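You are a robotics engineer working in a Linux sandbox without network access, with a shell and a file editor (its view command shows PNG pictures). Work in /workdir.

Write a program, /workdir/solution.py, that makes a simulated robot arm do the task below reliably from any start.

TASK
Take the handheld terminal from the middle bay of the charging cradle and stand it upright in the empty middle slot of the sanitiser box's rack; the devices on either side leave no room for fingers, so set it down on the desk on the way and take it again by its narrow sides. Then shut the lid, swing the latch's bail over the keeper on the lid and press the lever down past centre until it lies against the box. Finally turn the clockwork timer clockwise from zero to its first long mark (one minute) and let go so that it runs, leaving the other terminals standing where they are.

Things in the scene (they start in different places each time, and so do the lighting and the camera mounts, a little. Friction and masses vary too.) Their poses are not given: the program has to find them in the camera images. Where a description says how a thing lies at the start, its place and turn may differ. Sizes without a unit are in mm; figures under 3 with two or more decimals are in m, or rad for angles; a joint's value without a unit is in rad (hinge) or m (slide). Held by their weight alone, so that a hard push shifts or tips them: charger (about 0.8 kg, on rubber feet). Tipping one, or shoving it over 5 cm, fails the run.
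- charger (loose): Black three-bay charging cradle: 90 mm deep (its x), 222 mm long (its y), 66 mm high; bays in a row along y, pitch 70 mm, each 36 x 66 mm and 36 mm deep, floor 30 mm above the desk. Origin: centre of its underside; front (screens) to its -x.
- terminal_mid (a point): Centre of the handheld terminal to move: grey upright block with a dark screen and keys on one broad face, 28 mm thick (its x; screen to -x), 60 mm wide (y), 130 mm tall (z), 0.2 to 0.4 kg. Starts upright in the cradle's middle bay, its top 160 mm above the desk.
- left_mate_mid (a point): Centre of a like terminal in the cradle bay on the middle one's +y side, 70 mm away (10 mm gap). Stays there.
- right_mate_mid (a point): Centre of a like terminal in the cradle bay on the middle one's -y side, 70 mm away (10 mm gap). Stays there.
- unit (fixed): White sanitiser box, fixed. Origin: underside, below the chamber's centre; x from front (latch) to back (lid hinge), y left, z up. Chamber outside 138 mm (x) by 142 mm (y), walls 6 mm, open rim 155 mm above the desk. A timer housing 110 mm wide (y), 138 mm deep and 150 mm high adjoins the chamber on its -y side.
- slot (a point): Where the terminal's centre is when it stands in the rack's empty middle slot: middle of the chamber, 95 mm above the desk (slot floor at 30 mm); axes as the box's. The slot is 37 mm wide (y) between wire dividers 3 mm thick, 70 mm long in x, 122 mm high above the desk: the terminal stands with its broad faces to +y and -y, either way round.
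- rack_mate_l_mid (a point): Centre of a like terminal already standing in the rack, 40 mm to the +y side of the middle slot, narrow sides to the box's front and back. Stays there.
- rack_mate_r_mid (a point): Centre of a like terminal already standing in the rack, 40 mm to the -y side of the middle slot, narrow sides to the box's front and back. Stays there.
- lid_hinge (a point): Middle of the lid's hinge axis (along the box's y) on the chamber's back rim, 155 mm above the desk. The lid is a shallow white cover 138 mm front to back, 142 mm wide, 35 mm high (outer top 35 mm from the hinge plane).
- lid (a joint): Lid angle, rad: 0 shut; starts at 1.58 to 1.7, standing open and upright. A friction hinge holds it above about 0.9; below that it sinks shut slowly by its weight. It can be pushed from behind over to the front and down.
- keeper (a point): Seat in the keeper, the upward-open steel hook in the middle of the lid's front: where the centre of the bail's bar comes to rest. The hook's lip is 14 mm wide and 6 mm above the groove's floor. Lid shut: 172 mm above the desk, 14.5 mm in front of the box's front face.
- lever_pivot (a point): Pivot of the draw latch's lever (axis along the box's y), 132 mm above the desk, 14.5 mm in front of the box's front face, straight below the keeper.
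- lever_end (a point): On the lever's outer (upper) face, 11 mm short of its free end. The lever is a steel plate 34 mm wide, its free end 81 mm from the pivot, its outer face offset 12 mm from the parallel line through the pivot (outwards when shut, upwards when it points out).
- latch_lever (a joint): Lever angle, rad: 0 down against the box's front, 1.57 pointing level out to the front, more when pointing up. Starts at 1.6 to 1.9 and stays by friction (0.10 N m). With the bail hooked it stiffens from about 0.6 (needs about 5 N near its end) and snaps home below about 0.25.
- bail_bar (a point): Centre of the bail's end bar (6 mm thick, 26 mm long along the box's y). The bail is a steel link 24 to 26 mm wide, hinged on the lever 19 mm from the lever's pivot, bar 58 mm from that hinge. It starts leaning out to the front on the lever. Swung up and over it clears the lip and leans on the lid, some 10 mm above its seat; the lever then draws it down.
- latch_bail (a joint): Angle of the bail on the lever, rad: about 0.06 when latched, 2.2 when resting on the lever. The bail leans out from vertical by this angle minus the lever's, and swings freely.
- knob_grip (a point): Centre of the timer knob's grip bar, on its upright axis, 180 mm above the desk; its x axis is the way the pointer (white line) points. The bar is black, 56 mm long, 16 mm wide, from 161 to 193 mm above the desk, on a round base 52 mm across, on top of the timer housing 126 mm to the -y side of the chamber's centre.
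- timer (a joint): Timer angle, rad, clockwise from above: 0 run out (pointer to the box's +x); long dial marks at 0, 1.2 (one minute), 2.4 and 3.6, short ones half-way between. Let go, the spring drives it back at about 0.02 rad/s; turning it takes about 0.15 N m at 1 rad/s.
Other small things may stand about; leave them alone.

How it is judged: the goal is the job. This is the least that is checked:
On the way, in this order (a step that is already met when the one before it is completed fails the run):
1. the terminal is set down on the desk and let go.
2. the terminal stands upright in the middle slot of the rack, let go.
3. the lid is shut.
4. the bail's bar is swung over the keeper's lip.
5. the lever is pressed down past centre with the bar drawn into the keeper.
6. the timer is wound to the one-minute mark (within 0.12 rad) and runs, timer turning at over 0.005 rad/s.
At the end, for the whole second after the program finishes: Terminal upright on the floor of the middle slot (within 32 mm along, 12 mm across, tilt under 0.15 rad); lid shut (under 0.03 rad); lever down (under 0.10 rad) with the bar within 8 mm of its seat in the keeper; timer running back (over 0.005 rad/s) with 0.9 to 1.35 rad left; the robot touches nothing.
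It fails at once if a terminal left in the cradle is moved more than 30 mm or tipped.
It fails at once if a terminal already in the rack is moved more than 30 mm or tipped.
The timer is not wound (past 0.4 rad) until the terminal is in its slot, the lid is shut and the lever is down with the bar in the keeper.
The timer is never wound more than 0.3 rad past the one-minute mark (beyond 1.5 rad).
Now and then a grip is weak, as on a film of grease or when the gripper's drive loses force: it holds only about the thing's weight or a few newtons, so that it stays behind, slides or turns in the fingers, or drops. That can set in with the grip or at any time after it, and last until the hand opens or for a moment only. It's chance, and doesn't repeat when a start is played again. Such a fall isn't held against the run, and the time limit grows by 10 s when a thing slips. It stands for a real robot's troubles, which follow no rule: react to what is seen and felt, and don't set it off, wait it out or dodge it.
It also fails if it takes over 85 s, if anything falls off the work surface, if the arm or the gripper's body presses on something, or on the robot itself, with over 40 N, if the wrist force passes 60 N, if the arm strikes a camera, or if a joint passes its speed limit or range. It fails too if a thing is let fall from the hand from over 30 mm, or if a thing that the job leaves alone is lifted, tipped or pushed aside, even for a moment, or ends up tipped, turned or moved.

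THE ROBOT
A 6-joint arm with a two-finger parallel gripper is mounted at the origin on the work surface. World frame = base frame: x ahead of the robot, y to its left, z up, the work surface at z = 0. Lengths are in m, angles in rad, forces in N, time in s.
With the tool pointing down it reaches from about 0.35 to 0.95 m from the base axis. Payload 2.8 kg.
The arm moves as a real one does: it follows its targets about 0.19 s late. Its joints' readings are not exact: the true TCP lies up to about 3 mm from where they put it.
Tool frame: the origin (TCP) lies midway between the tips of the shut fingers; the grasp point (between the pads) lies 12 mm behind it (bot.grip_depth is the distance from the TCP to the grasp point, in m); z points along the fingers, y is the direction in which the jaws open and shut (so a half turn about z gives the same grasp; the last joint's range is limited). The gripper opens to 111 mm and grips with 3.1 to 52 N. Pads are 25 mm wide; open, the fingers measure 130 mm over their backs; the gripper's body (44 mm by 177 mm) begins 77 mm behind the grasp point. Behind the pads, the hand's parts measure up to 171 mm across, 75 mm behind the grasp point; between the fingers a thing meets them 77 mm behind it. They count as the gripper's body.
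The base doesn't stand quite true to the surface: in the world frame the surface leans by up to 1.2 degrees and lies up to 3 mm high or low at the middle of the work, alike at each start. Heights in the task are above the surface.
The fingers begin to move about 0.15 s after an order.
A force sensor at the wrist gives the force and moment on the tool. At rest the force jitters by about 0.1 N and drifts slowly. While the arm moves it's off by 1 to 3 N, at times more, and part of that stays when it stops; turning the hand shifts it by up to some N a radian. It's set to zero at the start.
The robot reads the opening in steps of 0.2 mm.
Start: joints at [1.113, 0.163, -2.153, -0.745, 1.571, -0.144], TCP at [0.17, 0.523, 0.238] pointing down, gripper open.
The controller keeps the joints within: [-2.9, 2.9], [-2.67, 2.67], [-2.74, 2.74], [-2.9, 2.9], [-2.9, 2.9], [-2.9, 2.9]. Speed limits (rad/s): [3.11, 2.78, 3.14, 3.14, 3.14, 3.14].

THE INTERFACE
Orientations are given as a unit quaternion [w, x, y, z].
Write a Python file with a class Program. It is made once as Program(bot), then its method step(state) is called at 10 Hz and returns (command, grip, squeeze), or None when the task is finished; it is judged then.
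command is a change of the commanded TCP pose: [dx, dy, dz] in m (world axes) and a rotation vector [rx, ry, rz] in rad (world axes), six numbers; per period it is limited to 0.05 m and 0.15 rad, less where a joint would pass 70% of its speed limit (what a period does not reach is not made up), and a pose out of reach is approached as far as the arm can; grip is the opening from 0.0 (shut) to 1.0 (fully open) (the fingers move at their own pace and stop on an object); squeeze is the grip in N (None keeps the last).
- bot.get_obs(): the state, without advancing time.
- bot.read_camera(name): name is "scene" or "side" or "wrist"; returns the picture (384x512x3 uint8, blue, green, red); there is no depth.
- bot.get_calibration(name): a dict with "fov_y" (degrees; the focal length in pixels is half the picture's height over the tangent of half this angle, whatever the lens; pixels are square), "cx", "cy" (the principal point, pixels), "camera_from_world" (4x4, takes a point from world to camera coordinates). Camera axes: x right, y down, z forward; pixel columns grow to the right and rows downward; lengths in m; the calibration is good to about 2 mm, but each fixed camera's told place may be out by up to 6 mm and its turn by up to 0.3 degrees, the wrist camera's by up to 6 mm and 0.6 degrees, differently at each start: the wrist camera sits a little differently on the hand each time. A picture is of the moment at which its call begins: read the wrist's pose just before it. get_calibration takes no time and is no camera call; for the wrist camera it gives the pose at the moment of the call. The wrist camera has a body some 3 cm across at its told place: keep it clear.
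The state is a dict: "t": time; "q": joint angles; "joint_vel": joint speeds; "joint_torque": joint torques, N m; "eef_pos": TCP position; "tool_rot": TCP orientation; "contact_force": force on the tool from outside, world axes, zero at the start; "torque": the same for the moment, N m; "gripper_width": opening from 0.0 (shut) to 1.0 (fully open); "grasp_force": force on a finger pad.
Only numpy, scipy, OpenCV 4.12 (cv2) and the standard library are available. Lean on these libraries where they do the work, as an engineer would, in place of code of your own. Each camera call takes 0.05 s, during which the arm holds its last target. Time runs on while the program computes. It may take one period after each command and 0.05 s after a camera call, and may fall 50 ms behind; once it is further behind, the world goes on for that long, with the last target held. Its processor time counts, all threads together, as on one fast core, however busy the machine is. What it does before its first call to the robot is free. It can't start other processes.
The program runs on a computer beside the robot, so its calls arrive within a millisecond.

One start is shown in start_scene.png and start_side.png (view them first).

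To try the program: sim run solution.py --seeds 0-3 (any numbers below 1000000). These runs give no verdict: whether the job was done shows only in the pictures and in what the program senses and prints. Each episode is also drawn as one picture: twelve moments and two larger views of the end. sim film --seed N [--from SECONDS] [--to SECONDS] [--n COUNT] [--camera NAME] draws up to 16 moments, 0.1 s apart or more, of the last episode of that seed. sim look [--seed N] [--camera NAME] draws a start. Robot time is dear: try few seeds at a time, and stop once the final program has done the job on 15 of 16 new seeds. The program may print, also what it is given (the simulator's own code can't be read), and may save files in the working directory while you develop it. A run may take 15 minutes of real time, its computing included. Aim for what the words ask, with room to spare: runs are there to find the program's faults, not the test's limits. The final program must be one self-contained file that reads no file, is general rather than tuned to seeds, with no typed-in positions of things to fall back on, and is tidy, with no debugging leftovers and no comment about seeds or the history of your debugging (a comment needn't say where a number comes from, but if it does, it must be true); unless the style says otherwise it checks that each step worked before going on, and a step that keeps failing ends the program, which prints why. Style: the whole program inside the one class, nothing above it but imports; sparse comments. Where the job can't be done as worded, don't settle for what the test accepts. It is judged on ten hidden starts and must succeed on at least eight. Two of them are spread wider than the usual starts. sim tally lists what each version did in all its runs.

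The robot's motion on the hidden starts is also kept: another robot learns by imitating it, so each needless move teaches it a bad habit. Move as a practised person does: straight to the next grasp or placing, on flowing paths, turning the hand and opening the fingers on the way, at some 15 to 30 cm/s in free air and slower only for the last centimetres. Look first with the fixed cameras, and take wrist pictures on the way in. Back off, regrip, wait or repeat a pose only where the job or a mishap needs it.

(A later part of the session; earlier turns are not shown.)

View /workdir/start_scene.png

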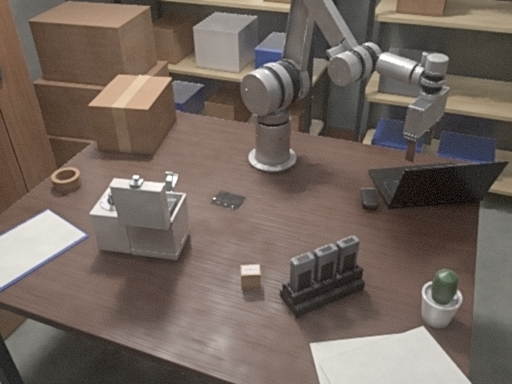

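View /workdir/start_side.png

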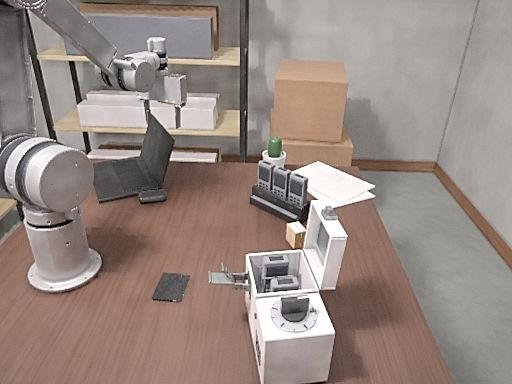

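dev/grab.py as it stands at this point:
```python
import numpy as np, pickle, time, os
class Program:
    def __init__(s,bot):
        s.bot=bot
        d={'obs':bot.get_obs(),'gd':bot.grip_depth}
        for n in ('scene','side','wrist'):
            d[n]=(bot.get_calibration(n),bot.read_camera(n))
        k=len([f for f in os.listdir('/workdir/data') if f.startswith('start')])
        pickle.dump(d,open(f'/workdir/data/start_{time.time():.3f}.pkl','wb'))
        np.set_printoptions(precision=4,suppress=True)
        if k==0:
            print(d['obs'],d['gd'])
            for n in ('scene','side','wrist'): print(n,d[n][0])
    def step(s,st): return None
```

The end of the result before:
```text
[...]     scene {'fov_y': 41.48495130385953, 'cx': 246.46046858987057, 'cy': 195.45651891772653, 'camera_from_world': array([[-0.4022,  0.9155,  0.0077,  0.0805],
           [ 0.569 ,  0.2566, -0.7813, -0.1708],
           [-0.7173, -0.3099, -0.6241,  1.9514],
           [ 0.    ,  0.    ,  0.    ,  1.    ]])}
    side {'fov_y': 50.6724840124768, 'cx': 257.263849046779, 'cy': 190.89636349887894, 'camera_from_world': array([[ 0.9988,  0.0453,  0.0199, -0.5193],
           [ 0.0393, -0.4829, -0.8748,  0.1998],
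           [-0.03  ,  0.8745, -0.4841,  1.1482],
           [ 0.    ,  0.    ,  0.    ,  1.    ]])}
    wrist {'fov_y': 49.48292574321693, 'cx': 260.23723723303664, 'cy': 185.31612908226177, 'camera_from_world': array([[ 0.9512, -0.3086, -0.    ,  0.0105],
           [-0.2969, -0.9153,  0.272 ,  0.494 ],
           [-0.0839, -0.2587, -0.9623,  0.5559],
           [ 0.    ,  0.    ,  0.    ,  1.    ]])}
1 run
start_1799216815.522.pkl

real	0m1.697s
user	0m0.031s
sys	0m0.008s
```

```bash
cd /workdir; sim run dev/grab.py --seeds 1-11 | tail -3; cat > dev/common.py <<'E'
import numpy as np, pickle, glob, cv2
from scipy.spatial.transform import Rotation as Ro
np.set_printoptions(precision=4,suppress=True,linewidth=150)
def starts(): return [pickle.load(open(f,'rb')) for f in sorted(glob.glob('/workdir/data/start*'))]
def K(c):
    f=192/np.tan(np.radians(c['fov_y'])/2); return np.array([[f,0,c['cx']],[0,f,c['cy']],[0,0,1]])
def back(c,u,v,z):
    T=np.linalg.inv(c['camera_from_world']); d=T[:3,:3]@np.linalg.solve(K(c),[u,v,1]); return T[:3,3]+d*(z-T[2,3])/d[2]
def proj(c,P):
    T=c['camera_from_world']; p=(np.asarray(P)@T[:3,:3].T+T[:3,3])@K(c).T; return p[...,:2]/p[...,2:]
def tool(o):
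    T=np.eye(4); T[:3,:3]=Ro.from_quat(o['tool_rot'],scalar_first=True).as_matrix(); T[:3,3]=o['eef_pos']; return T
E
cd dev; python3 -c "
from common import *
S=starts()
for d in S[:5]:
  for n in ('scene','side','wrist'): c=d[n][0]; print(n,c['fov_y'],c['cx'],c['cy'],np.linalg.inv(c['camera_from_world'])[:3,3])
  print(np.linalg.inv(tool(d['obs']))@np.linalg.inv(d['wrist'][0]['camera_from_world']))
print(tool(S[0]['obs']))
d=S[0]
print(back(d['scene'][0],303,238,.16),back(d['side'][0],283,262,.155),back(d['side'][0],273,293,.193),back(d['side'][0],175,279,0), back(d['scene'][0],365,193,0.01),back(d['scene'][0],428,320,0.0),back(d['scene'][0],390,205,0.0))
cv2.imwrite('../t.png',np.vstack([cv2.resize(d['scene'][1][140:310,70:370],None,fx=4,fy=4,interpolation=cv2.INTER_CUBIC),cv2.resize(d['side'][1][150:384,130:430],None,fx=4,fy=4,interpolation=cv2.INTER_CUBIC)]))
"
```

View /workdir/t.png

```text
seed 11: ran (1.45 s)
  peaks (forces smoothed over 0.04 s; joint_speed as a share of its limit): {'wrist_N': 0.02, 'joint_speed': 0.0}
11 run
scene 41.48495130385953 246.46046858987057 195.45651891772653 [1.5292 0.5749 1.0838]
side 50.6724840124768 257.263849046779 190.89636349887894 [ 0.5452 -0.8842  0.741 ]
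wrist 49.48292574321693 260.23723723303664 185.31612908226177 [0.1834 0.5992 0.4006]
[[ 0.0001 -0.9627 -0.2705  0.0767]
 [ 1.     -0.      0.0002 -0.0106]
 [-0.0002 -0.2705  0.9627 -0.1629]
 [ 0.      0.      0.      1.    ]]
scene 41.48495130385953 246.46046858987057 195.45651891772653 [1.5455 0.5907 1.0707]
side 50.6724840124768 257.263849046779 190.89636349887894 [ 0.5601 -0.8971  0.77  ]
wrist 49.48292574321693 260.23723723303664 185.31612908226177 [0.1834 0.5992 0.4006]
[[ 0.0001 -0.9627 -0.2704  0.0768]
 [ 1.      0.      0.0003 -0.0105]
 [-0.0002 -0.2704  0.9627 -0.1629]
 [ 0.      0.      0.      1.    ]]
scene 41.48495130385953 246.46046858987057 195.45651891772653 [1.5479 0.5656 1.071 ]
side 50.6724840124768 257.263849046779 190.89636349887894 [ 0.5248 -0.8603  0.7415]
wrist 49.48292574321693 260.23723723303664 185.31612908226177 [0.1834 0.5992 0.4006]
[[ 0.0001 -0.9627 -0.2704  0.0768]
 [ 1.      0.      0.0003 -0.0105]
 [-0.0003 -0.2704  0.9627 -0.1629]
 [ 0.      0.      0.      1.    ]]
scene 41.48495130385953 246.46046858987057 195.45651891772653 [1.5487 0.5811 1.0698]
side 50.6724840124768 257.263849046779 190.89636349887894 [ 0.5407 -0.8661  0.7772]
wrist 49.48292574321693 260.23723723303664 185.31612908226177 [0.1834 0.5992 0.4006]
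[[ 0.0001 -0.9627 -0.2705  0.0767]
 [ 1.      0.      0.0002 -0.0105]
 [-0.0002 -0.2705  0.9627 -0.1629]
 [ 0.      0.      0.      1.    ]]
scene 41.48495130385953 246.46046858987057 195.45651891772653 [1.5324 0.5536 1.0453]
side 50.6724840124768 257.263849046779 190.89636349887894 [ 0.5447 -0.8699  0.7554]
wrist 49.48292574321693 260.23723723303664 185.31612908226177 [0.1834 0.5992 0.4006]
[[ 0.0001 -0.9627 -0.2705  0.0768]
 [ 1.      0.      0.0002 -0.0105]
 [-0.0002 -0.2705  0.9627 -0.1629]
 [ 0.      0.      0.      1.    ]]
[[ 0.3086  0.9512 -0.0007  0.1696]
 [ 0.9512 -0.3086 -0.0014  0.5227]
 [-0.0015 -0.0002 -1.      0.2379]
 [ 0.      0.      0.      1.    ]]
[0.5712 0.3251 0.16  ] [ 0.5824 -0.154   0.155 ] [ 0.5598 -0.2964  0.193 ] [ 0.3004 -0.0533  0.    ] [0.116  0.4064 0.01  ] [0.5677 0.6828 0.    ] [0.1325 0.4968 0.    ]
```

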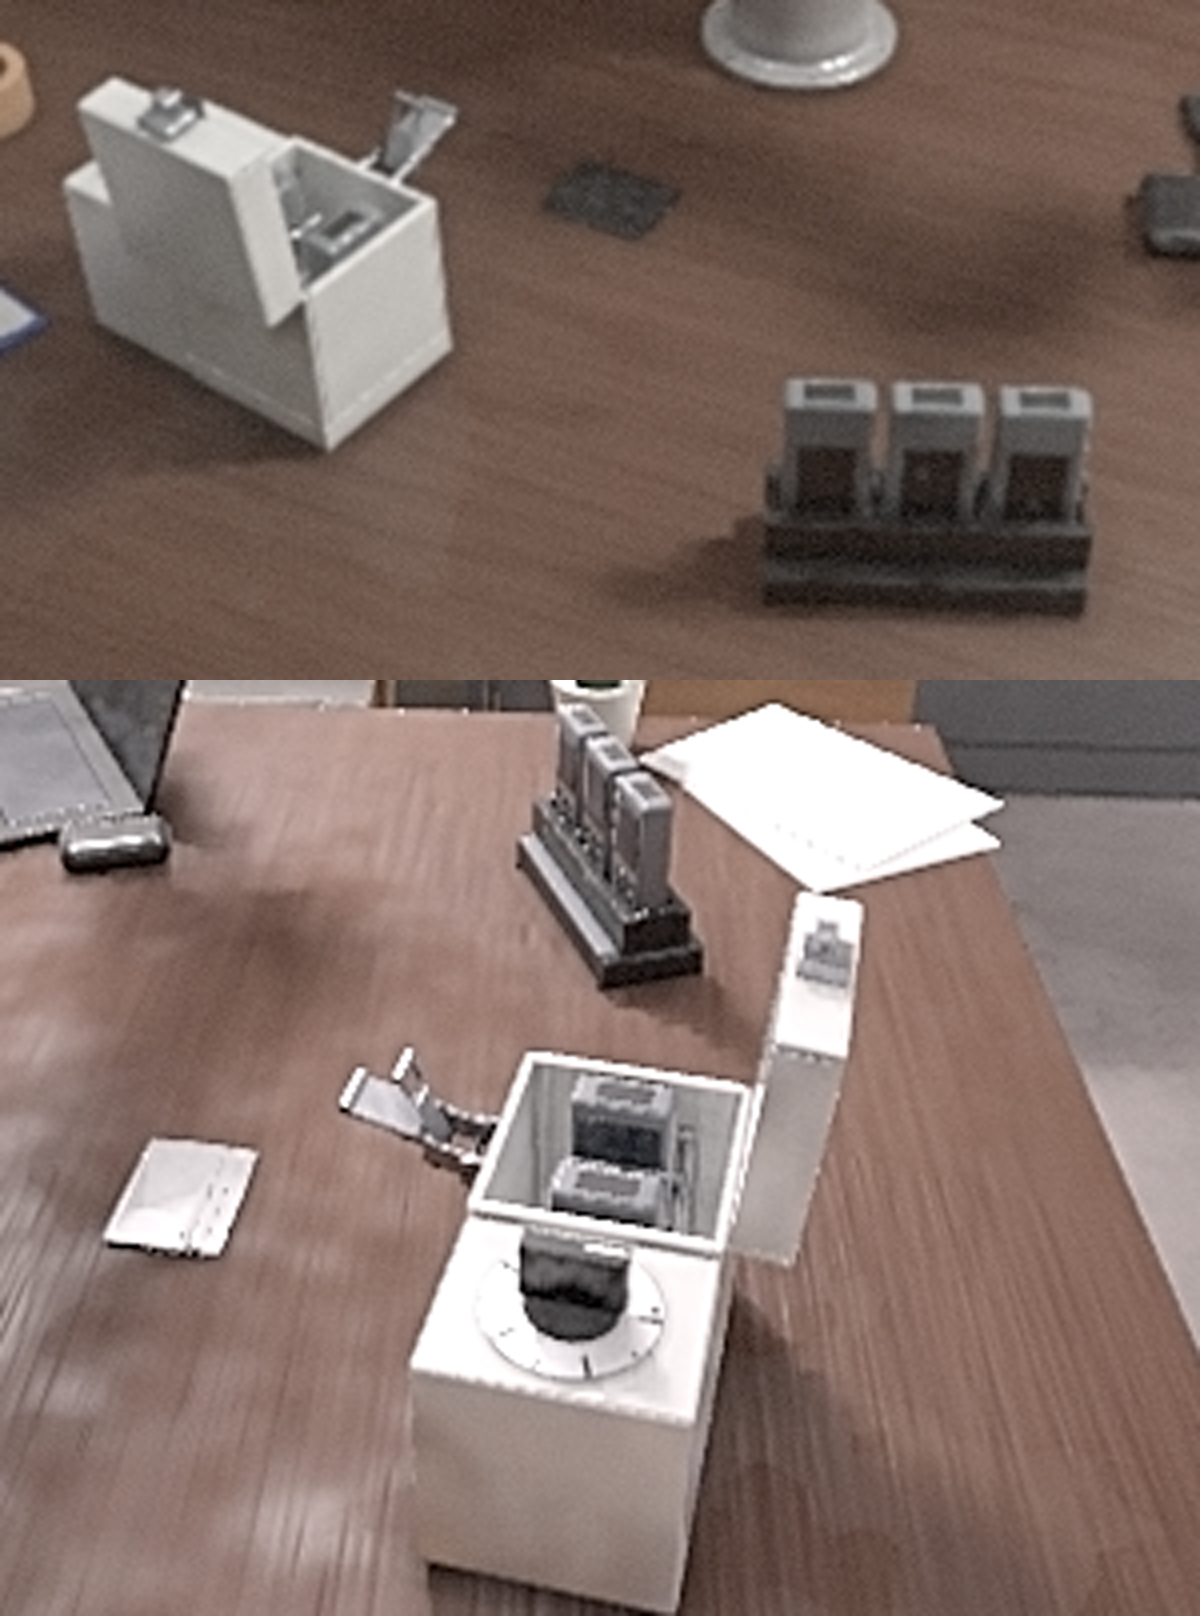

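```bash
cd /workdir; cat > dev/survey.py <<'E'
import numpy as np, pickle
from scipy.spatial.transform import Rotation as Ro
def R(yaw,tilt=0,roll=0): return Ro.from_euler('z',yaw)*Ro.from_euler('y',-tilt)*Ro.from_euler('x',np.pi+roll)
class Program:
    def __init__(s,bot):
        s.bot=bot; o=bot.get_obs(); s.p=o['eef_pos'].copy(); s.r=Ro.from_quat(o['tool_rot'],scalar_first=True)
        s.g=1.; s.log=[]; s.pics=[]; s.gen=s.run()
    def snap(s,tag,cams=('wrist',)):
        for n in cams: s.pics.append((tag,n,s.bot.get_obs(),s.bot.get_calibration(n),s.bot.read_camera(n)))
    def go(s,p,r,mid=None,wait=5):
        p=np.array(p); d=p-s.p; w=(r*s.r.inv()).as_rotvec()
        n=int(max(np.linalg.norm(d)/.02,np.linalg.norm(w)/.08,4))+1
        u=np.diff((1-np.cos(np.linspace(0,np.pi,n+1)))/2)
        for i,k in enumerate(u):
            if mid and i==n//2: s.snap(mid)
            yield np.r_[d*k,w*k]
        s.p=p; s.r=r
        for i in range(wait): yield np.zeros(6)
    def run(s):
        s.snap('start',('scene','side','wrist'))
        yield from s.go([.2,.5,.30],R(1.4),wait=0)
        yield from s.go([.56,.27,.30],R(1.9)); s.snap('cr0')
        yield from s.go([.57,.32,.20],R(1.95),mid='crmove'); s.snap('cr1')
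        yield from s.go([.50,.30,.20],R(.4,.3)); s.snap('cr2')
        s.g=.55
        yield from s.go([.5,-.05,.36],R(-1.57)); s.snap('bx0')
        yield from s.go([.53,-.14,.30],R(-1.7),mid='bxmove'); s.snap('bx1',('wrist','side','scene'))
        s.g=1
        yield from s.go([.44,-.14,.22],R(-.1,.2)); s.snap('la0')
        yield from s.go([.44,-.06,.17],R(-1.7,.8)); s.snap('la1')
        s.g=0
        yield from s.go([.42,-.1,.30],R(-.1),wait=0)
        yield from s.go([.54,-.29,.26],R(-.1)); s.snap('ti0')
        yield from s.go([.55,-.55,.33],R(-1.57)); s.snap('h0',('wrist','side'))
        s.g=.55
        for i in range(8): yield np.zeros(6)
        s.snap('h1',('wrist','side'))
        yield from s.go([.55,-.55,.33],R(0)); s.snap('h2',('wrist','side'))
        pickle.dump((s.log,s.pics),open('/workdir/data/survey.pkl','wb'))
    def step(s,st):
        c=next(s.gen,None)
        if c is None: return None
        s.log.append((st,c,s.g)); return c,s.g,20
E
time sim run dev/survey.py --seeds 0; cd dev; python3 -c "
from common import *
log,pics=pickle.load(open('../data/survey.pkl','rb'))
im=[p[4] for p in pics if p[1]=='wrist'][1:13]
print([p[0] for p in pics if p[1]=='wrist'][1:13])
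cv2.imwrite('../t.png',np.vstack([np.hstack(im[i:i+3]) for i in range(0,12,3)]))
im=[cv2.resize(p[4],None,fx=2,fy=2,interpolation=cv2.INTER_CUBIC) for p in pics if p[1]=='side'][1:]
cv2.imwrite('../t2.png',np.vstack([np.hstack(im[i:i+2]) for i in range(0,4,2)]))
"
```

View /workdir/t.png

View /workdir/t2.png

```text
seed 0: ran (28.15 s)
  peaks (forces smoothed over 0.04 s; joint_speed as a share of its limit): {'wrist_N': 1.4, 'joint_speed': 0.5}
seed 0 drawn, picture: /workdir/pics/film_13_0.png
1 run
['cr0', 'crmove', 'cr1', 'cr2', 'bx0', 'bxmove', 'bx1', 'la0', 'la1', 'ti0', 'h0', 'h1']

real	0m17.358s
user	0m0.030s
sys	0m0.007s
```

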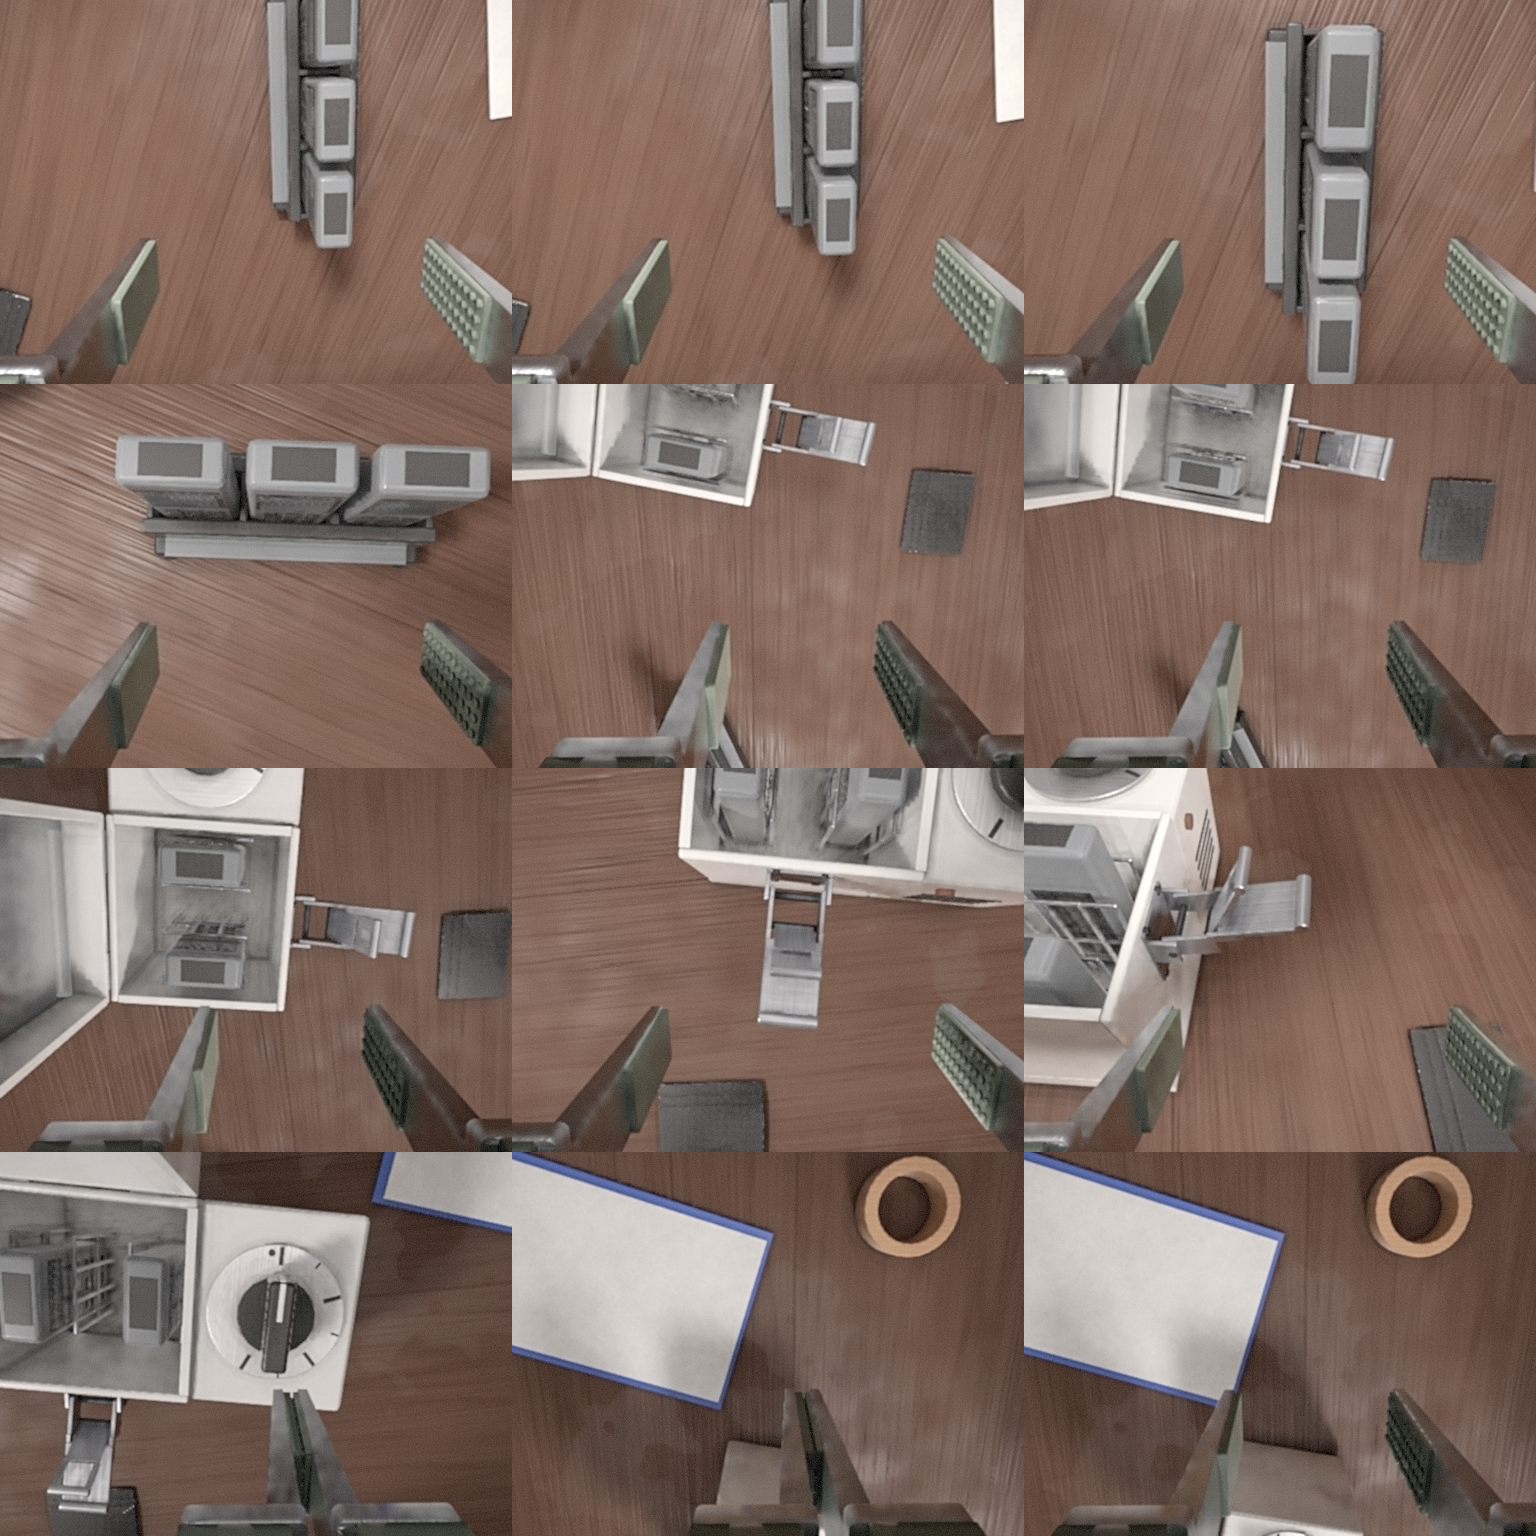

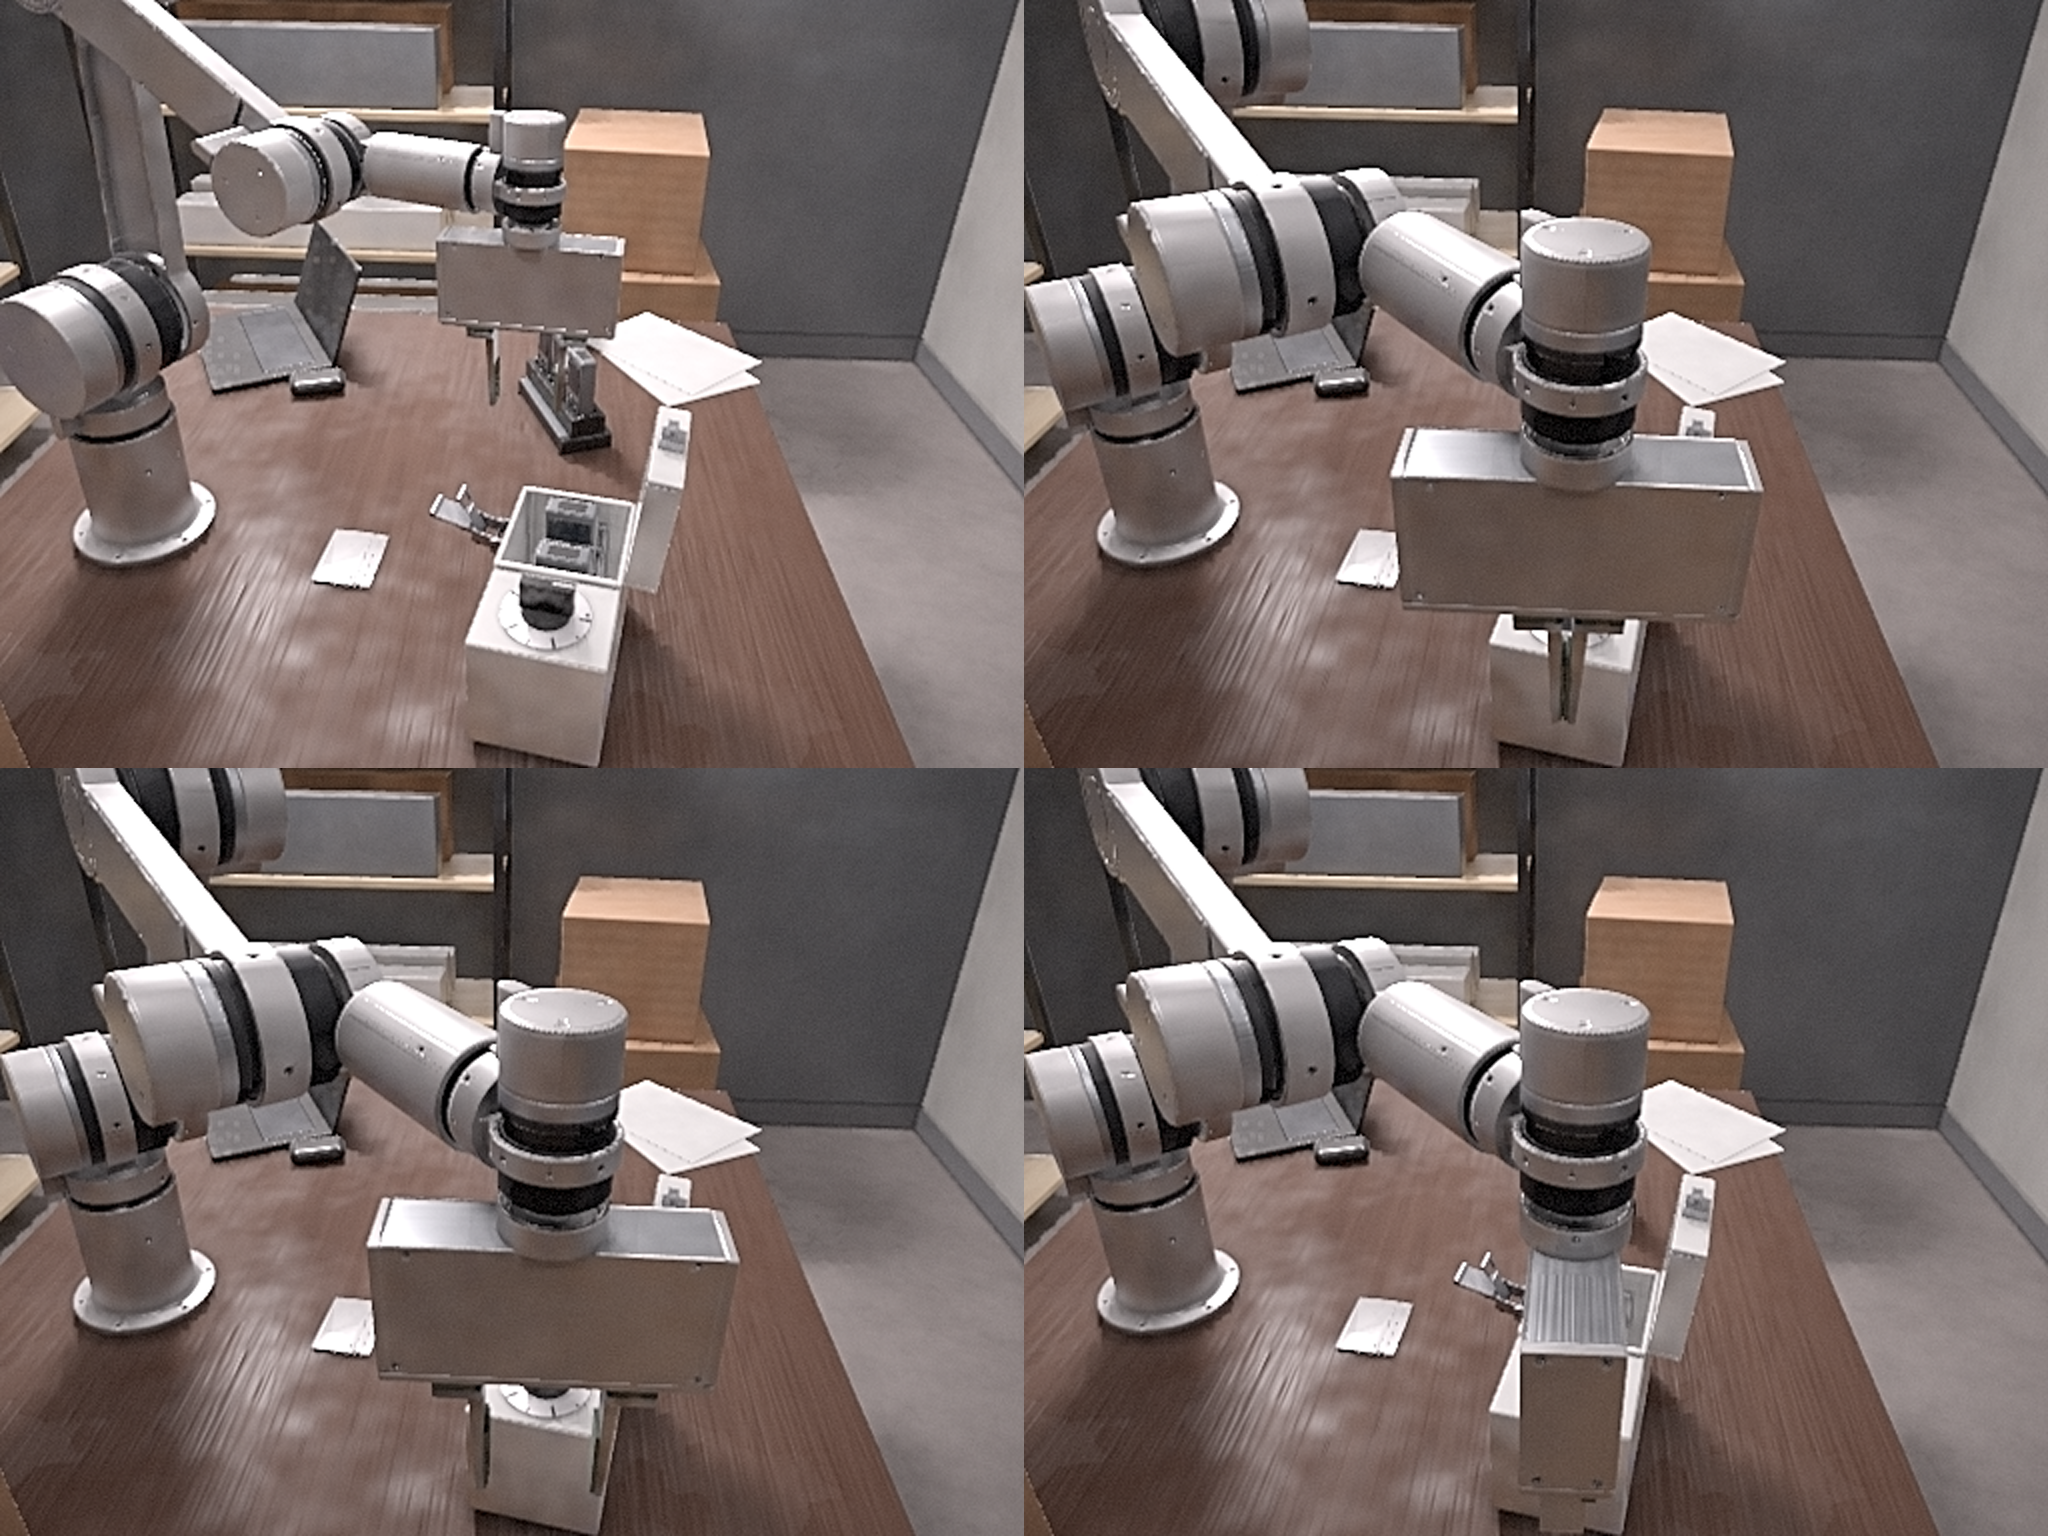

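```bash
cd /workdir/dev; cat > kin.py <<'E'
from common import *
from scipy.optimize import least_squares
log,pics=pickle.load(open('../data/survey.pkl','rb'))
t=np.array([l[0]['t'] for l in log]); Q=np.array([l[0]['q'] for l in log]); P=np.array([l[0]['eef_pos'] for l in log])
C=P[0]+np.cumsum([l[1][:3] for l in log],0); F=np.array([l[0]['contact_force'] for l in log])
for i in list(range(8,60))+list(range(len(log)-30,len(log),2)): print(round(t[i],2),C[i-1]*1e3,(P[i]-C[i-1])*1e3,F[i].round(1),round(log[i][0]['gripper_width'],3))
for p in pics:
    if p[1]=='wrist': print(p[0],p[2]['t'],p[2]['q'],p[2]['gripper_width'],p[2]['contact_force'])
def fk(x,q):
    T=np.eye(4);out=[]
    for i,(ax,sg) in enumerate(zip('zyyyxz',SG)):
        A=np.eye(4);A[:3,3]=x[3*i:3*i+3];A[:3,:3]=Ro.from_euler(ax,sg*q[i]+OF[i]).as_matrix();T=T@A;out.append(T)
    return out
import itertools
Ts=[tool(l[0]) for l in log[::10]]
for SG in itertools.product([1],[1,-1],[1,-1],[1,-1],[1,-1],[1,-1]):
  for o4 in (0,np.pi/2,-np.pi/2,np.pi):
    OF=[0,0,0,o4,-SG[4]*np.pi/2,0]
    M=np.array([fk(np.zeros(18),q)[-1][:3,:3].T@T[:3,:3] for q,T in zip(Q[::10],Ts)])
    if M.std(0).max()<.01:
        r=least_squares(lambda x:np.r_[np.concatenate([fk(x,q)[-1][:3,3]-T[:3,3] for q,T in zip(Q[::10],Ts)]),x*1e-4],np.zeros(18))
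        print(SG,o4,M[0].round(2),r.x.reshape(6,3),np.abs(r.fun).max())
E
python3 kin.py; python3 -c "
from common import *
log,pics=pickle.load(open('../data/survey.pkl','rb'))
W={p[0]:p[4] for p in pics if p[1]=='wrist'}
z=lambda im:cv2.resize(im,None,fx=2,fy=2,interpolation=cv2.INTER_CUBIC)
cv2.imwrite('../t.png',np.vstack([np.hstack([z(W['cr1']),z(W['bx1'])]),np.hstack([z(W['la1']),z(W['ti0'])])]))"
```

View /workdir/t.png

```text
0.95 [216.2662 489.6077 300.    ] [-13.1683   8.8267  -0.6867] [-1.  -0.7 -0.7] 1.0
1.05 [228.5744 481.7442 300.    ] [-18.018   12.9031  -0.1312] [-0.7  0.5  0. ] 1.0
1.15 [243.9651 471.9112 300.    ] [-22.5181  17.7643   2.0769] [ 0.1  0.4 -0.2] 1.0
1.25 [262.1251 460.309  300.    ] [-26.8781  22.3494   4.1838] [-1.   0.5  0.2] 1.0
1.35 [282.6847 447.1737 300.    ] [-31.4959  25.3904   4.3358] [-1.3  1.6 -2.1] 1.0
1.45 [305.2253 432.7727 300.    ] [-35.4     28.0138   4.3874] [-0.6 -1.4 -0.2] 1.0
1.55 [329.2881 417.3992 300.    ] [-38.5167  30.1292   4.5181] [-0.7  1.6  0.4] 1.0
1.65 [354.3833 401.3662 300.    ] [-41.4319  30.9701   4.5157] [0.1 1.6 1.7] 1.0
1.75 [380. 385. 300.] [-44.5974  30.3506   4.3808] [-0.7  1.4 -1.1] 1.0
1.85 [405.6167 368.6338 300.    ] [-45.6784  30.4324   5.0233] [ 0.8 -0.3 -0.7] 1.0
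1.95 [430.7119 352.6008 300.    ] [-45.4825  30.1984   4.9115] [ 2.   0.1 -1. ] 1.0
2.05 [454.7747 337.2273 300.    ] [-44.2146  29.3939   4.752 ] [2.  0.5 0.3] 1.0
2.15 [477.3153 322.8263 300.    ] [-42.1213  27.973    4.7264] [-1.4  1.3 -0.9] 1.0
2.25 [497.8749 309.691  300.    ] [-39.1256  25.9241   4.6955] [ 0.6 -0.1  1.4] 1.0
2.35 [516.0349 298.0888 300.    ] [-35.3973  23.3788   4.6354] [-0.   0.2 -0.8] 1.0
2.45 [531.4256 288.2558 300.    ] [-30.909   20.2966   4.5138] [-0.5  1.3 -0.6] 1.0
2.55 [543.7338 280.3923 300.    ] [-25.8115  16.8275   4.3597] [-0.4 -0.  -0.1] 1.0
2.65 [552.7087 274.6583 300.    ] [-20.152   12.9889   4.2348] [ 0.4 -0.2  0.1] 1.0
2.75 [558.1679 271.1705 300.    ] [-14.1494   8.9282   4.0489] [ 0.4  1.  -1.3] 1.0
2.85 [560. 270. 300.] [-7.6954  4.7947  3.5459] [ 0.1 -1.1  0.6] 1.0
2.95 [560. 270. 300.] [-2.9311  1.8457  2.2572] [ 0.4 -0.   0.3] 1.0
3.05 [560. 270. 300.] [-1.0878  0.8832  1.2726] [-0.2 -0.2  0.1] 1.0
3.15 [560. 270. 300.] [-0.4053  0.6356  1.1412] [-0.   0.  -0.6] 1.0
3.25 [560. 270. 300.] [-0.139   0.5551  1.2388] [-0.1 -0.1 -0. ] 1.0
3.35 [560. 270. 300.] [-0.0227  0.5605  1.1156] [-0.3 -0.3  0.1] 1.0
3.5 [560.6699 273.3494 293.3013] [-0.6589 -2.7746  7.2775] [-0.3  0.3 -0. ] 1.0
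3.6 [562.5 282.5 275. ] [ -1.9486 -11.7297  22.7456] [-1.7  0.  -1.4] 1.0
3.7 [565. 295. 250.] [  1.4652 -20.4824  41.8238] [-0.3 -1.2  1.9] 1.0
3.85 [567.5 307.5 225. ] [  1.4874 -20.8768  38.1814] [ 0.8 -0.4 -0.1] 1.0
3.95 [569.3301 316.6506 206.6987] [  1.9397 -20.7999  38.3433] [-0.3  0.7 -0.4] 1.0
4.05 [570. 320. 200.] [  3.0673 -14.6162  25.4572] [0.1 0.1 0.2] 1.0
4.15 [570. 320. 200.] [ 3.2719 -8.0443  9.0696] [ 0.1 -0.8 -1.3] 1.0
4.25 [570. 320. 200.] [ 2.4333 -4.1882  1.8427] [-0.1 -0.6 -0.2] 1.0
4.35 [570. 320. 200.] [ 1.9487 -1.8109  1.754 ] [-0.5 -0.5 -0.7] 1.0
4.45 [570. 320. 200.] [ 1.4355 -0.6277  1.8806] [-0.3  0.3 -0.6] 1.0
4.55 [570. 320. 200.] [ 0.8969 -0.059   1.6653] [-0.1  0.2 -0.1] 1.0
4.7 [569.5691 319.8769 200.    ] [0.9267 0.4039 1.4633] [-0.6 -0.1  0.1] 1.0
4.8 [568.287  319.5106 200.    ] [1.9093 0.6884 1.1396] [-0.5 -0.2 -0.4] 1.0
4.9 [566.1852 318.9101 200.    ] [2.7702 1.5586 0.0343] [ 0.2 -0.4  0.2] 1.0
5.0 [563.3156 318.0902 200.    ] [ 3.3281  2.6153 -2.1076] [ 0.4 -0.6  0.1] 1.0
5.1 [559.7487 317.0711 200.    ] [ 3.6028  4.0117 -4.1484] [-1.4  0.2 -1.4] 1.0
5.2 [555.5725 315.8779 200.    ] [ 4.035   5.7739 -4.2588] [-0.  -1.3 -1.1] 1.0
5.3 [550.8897 314.5399 200.    ] [ 4.4458  7.3184 -3.9214] [ 0.7 -0.4 -0.7] 1.0
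5.4 [545.8156 313.0902 200.    ] [ 5.2881  7.6543 -3.7396] [-1.   1.1 -1.7] 1.0
5.5 [540.4752 311.5643 200.    ] [ 6.052   7.7836 -3.5689] [-1.2 -0.9  0.1] 1.0
5.6 [535. 310. 200.] [ 6.5173  7.7765 -3.5354] [-0.4  0.4  0.7] 1.0
5.7 [529.5248 308.4357 200.    ] [ 6.7314  7.7556 -3.4823] [ 0.1 -0.5  0.9] 1.0
5.8 [524.1844 306.9098 200.    ] [ 6.8192  7.4808 -3.3903] [ 0.9 -0.3  0.5] 1.0
5.9 [519.1103 305.4601 200.    ] [ 6.8263  6.8765 -3.3672] [ 0.1 -2.   1.4] 1.0
6.0 [514.4275 304.1221 200.    ] [ 6.9288  5.8303 -3.0302] [1.6 1.1 1.1] 1.0
6.1 [510.2513 302.9289 200.    ] [ 7.3616  3.7863 -1.9344] [0.7 0.8 0.6] 1.0
6.2 [506.6844 301.9098 200.    ] [ 7.014   3.0025 -0.2858] [-0.1 -0.3  0.6] 1.0
23.65 [ 550. -550.  330.] [0.4336 0.5193 0.2963] [-0.4 -1.4 -0.3] 0.123
23.85 [ 550. -550.  330.] [0.479  0.5697 0.0894] [-0.2 -1.1 -0.1] 0.345
24.05 [ 550. -550.  330.] [0.3187 0.4108 0.1472] [-0.1 -0.9 -0.2] 0.536
24.35 [ 550. -550.  330.] [0.3518 0.4429 0.1295] [-0.1 -0.9 -0.2] 0.55
24.55 [ 550. -550.  330.] [-0.2747 -0.1991  0.1332] [-0.  -0.8  0.1] 0.55
24.75 [ 550. -550.  330.] [-0.3359 -0.2334  0.1061] [-1.  -1.1 -0.5] 0.55
24.95 [ 550. -550.  330.] [-0.3203 -0.2039  0.1365] [ 0.1 -0.5 -0.5] 0.55
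25.15 [ 550. -550.  330.] [-0.3676 -0.2648  0.1736] [-0.5 -1.6  0.1] 0.55
25.35 [ 550. -550.  330.] [-0.295  -0.1944  0.131 ] [-1.7 -1.1  0.3] 0.55
25.55 [ 550. -550.  330.] [-0.3401 -0.2539  0.2122] [ 1.  -1.2 -0.9] 0.55
25.75 [ 550. -550.  330.] [-0.3618 -0.2562  0.1519] [-0.6 -0.1  1.5] 0.55
25.95 [ 550. -550.  330.] [-0.3311 -0.232   0.1489] [ 0.9 -0.2  0.7] 0.55
26.15 [ 550. -550.  330.] [-0.3325 -0.2502  0.1368] [ 0.8 -1.1 -0.5] 0.55
26.35 [ 550. -550.  330.] [-0.3421 -0.242   0.1504] [ 0.4 -0.7 -0.2] 0.55
26.55 [ 550. -550.  330.] [-0.2908 -0.2095  0.1755] [ 0.2 -0.5 -0.4] 0.55
start 0.1 [ 1.1126  0.1631 -2.1538 -0.7445  1.5708 -0.1444] 0.9998377793799567 [-0.0183 -0.1322  0.0463]
cr0 3.35 [ 0.322   0.2209 -1.8585 -0.5096  1.572  -1.5783] 0.9998377793799567 [-0.3376 -0.2916  0.1383]
crmove 3.7 [ 0.3246  0.2473 -1.8599 -0.5453  1.5725 -1.5784] 0.9998377793799567 [-0.283  -1.2315  1.8774]
cr1 4.55 [ 0.389   0.4362 -1.894  -0.7608  1.5725 -1.5603] 0.9998377793799567 [-0.1372  0.2372 -0.1373]
cr2 7.1 [ 0.4053  0.4041 -2.3381 -1.4731  1.5696  0.005 ] 0.9998377793799567 [0.113  0.2796 0.0979]
bx0 10.15 [-0.2559 -0.1282 -2.0418 -0.3429  1.569   1.3137] 0.5497116077865898 [-0.0956 -0.5973 -0.15  ]
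bxmove 10.5 [-0.2786 -0.1133 -2.0414 -0.3687  1.5694  1.3123] 0.5497116077865898 [-0.1395 -0.7054  2.174 ]
bx1 11.35 [-0.401   0.0521 -2.056  -0.5402  1.5694  1.2987] 0.5497116077865898 [-0.5868 -0.8571 -0.2957]
la0 14.1 [-0.521   0.0509 -2.5771 -1.2418  1.6523 -0.4133] 0.9998377793799567 [ 0.1518 -0.057   0.5079]
la1 16.85 [ 0.0559  0.2862 -2.4641 -0.9899  0.7876  1.8347] 0.9998377793799567 [-0.166  -0.712   0.3099]
ti0 20.8 [-0.6215  0.2545 -1.9483 -0.6348  1.5711 -0.5218] 0.003983417447728912 [ 0.3134 -0.4146  0.0216]
h0 23.25 [-0.8863  0.544  -1.2891 -0.2646  1.5712  0.6832] 0.003983417447728912 [-0.1124 -0.9094 -0.0264]
h1 24.15 [-0.8862  0.5455 -1.2886 -0.264   1.5695  0.6835] 0.5477198990627253 [-0.1128 -1.0695  0.1347]
h2 26.75 [-0.8874  0.5455 -1.2887 -0.264   1.5709 -0.8867] 0.5497116077865898 [ 0.1128 -0.5741 -0.2883]
(1, 1, -1, 1, 1, -1) -1.5707963267948966 [[ 1. -0.  0.]
 [-0. -1. -0.]
 [ 0.  0. -1.]] [[-0.     -0.      0.1487]
 [ 0.      0.0198  0.1487]
 [-0.      0.0198  0.4161]
 [ 0.      0.0198  0.3506]
 [ 0.1096  0.0198  0.    ]
 [ 0.1096  0.     -0.2319]] 4.1614999774879724e-05
(1, 1, -1, 1, -1, 1) 1.5707963267948966 [[-1.  0.  0.]
 [-0. -1. -0.]
 [ 0. -0.  1.]] [[-0.     -0.      0.1487]
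 [ 0.      0.0198  0.1487]
 [-0.      0.0198  0.4161]
 [ 0.      0.0198  0.3506]
 [-0.1096  0.0198 -0.    ]
 [-0.1096  0.      0.2319]] 4.1614999774879724e-05
```

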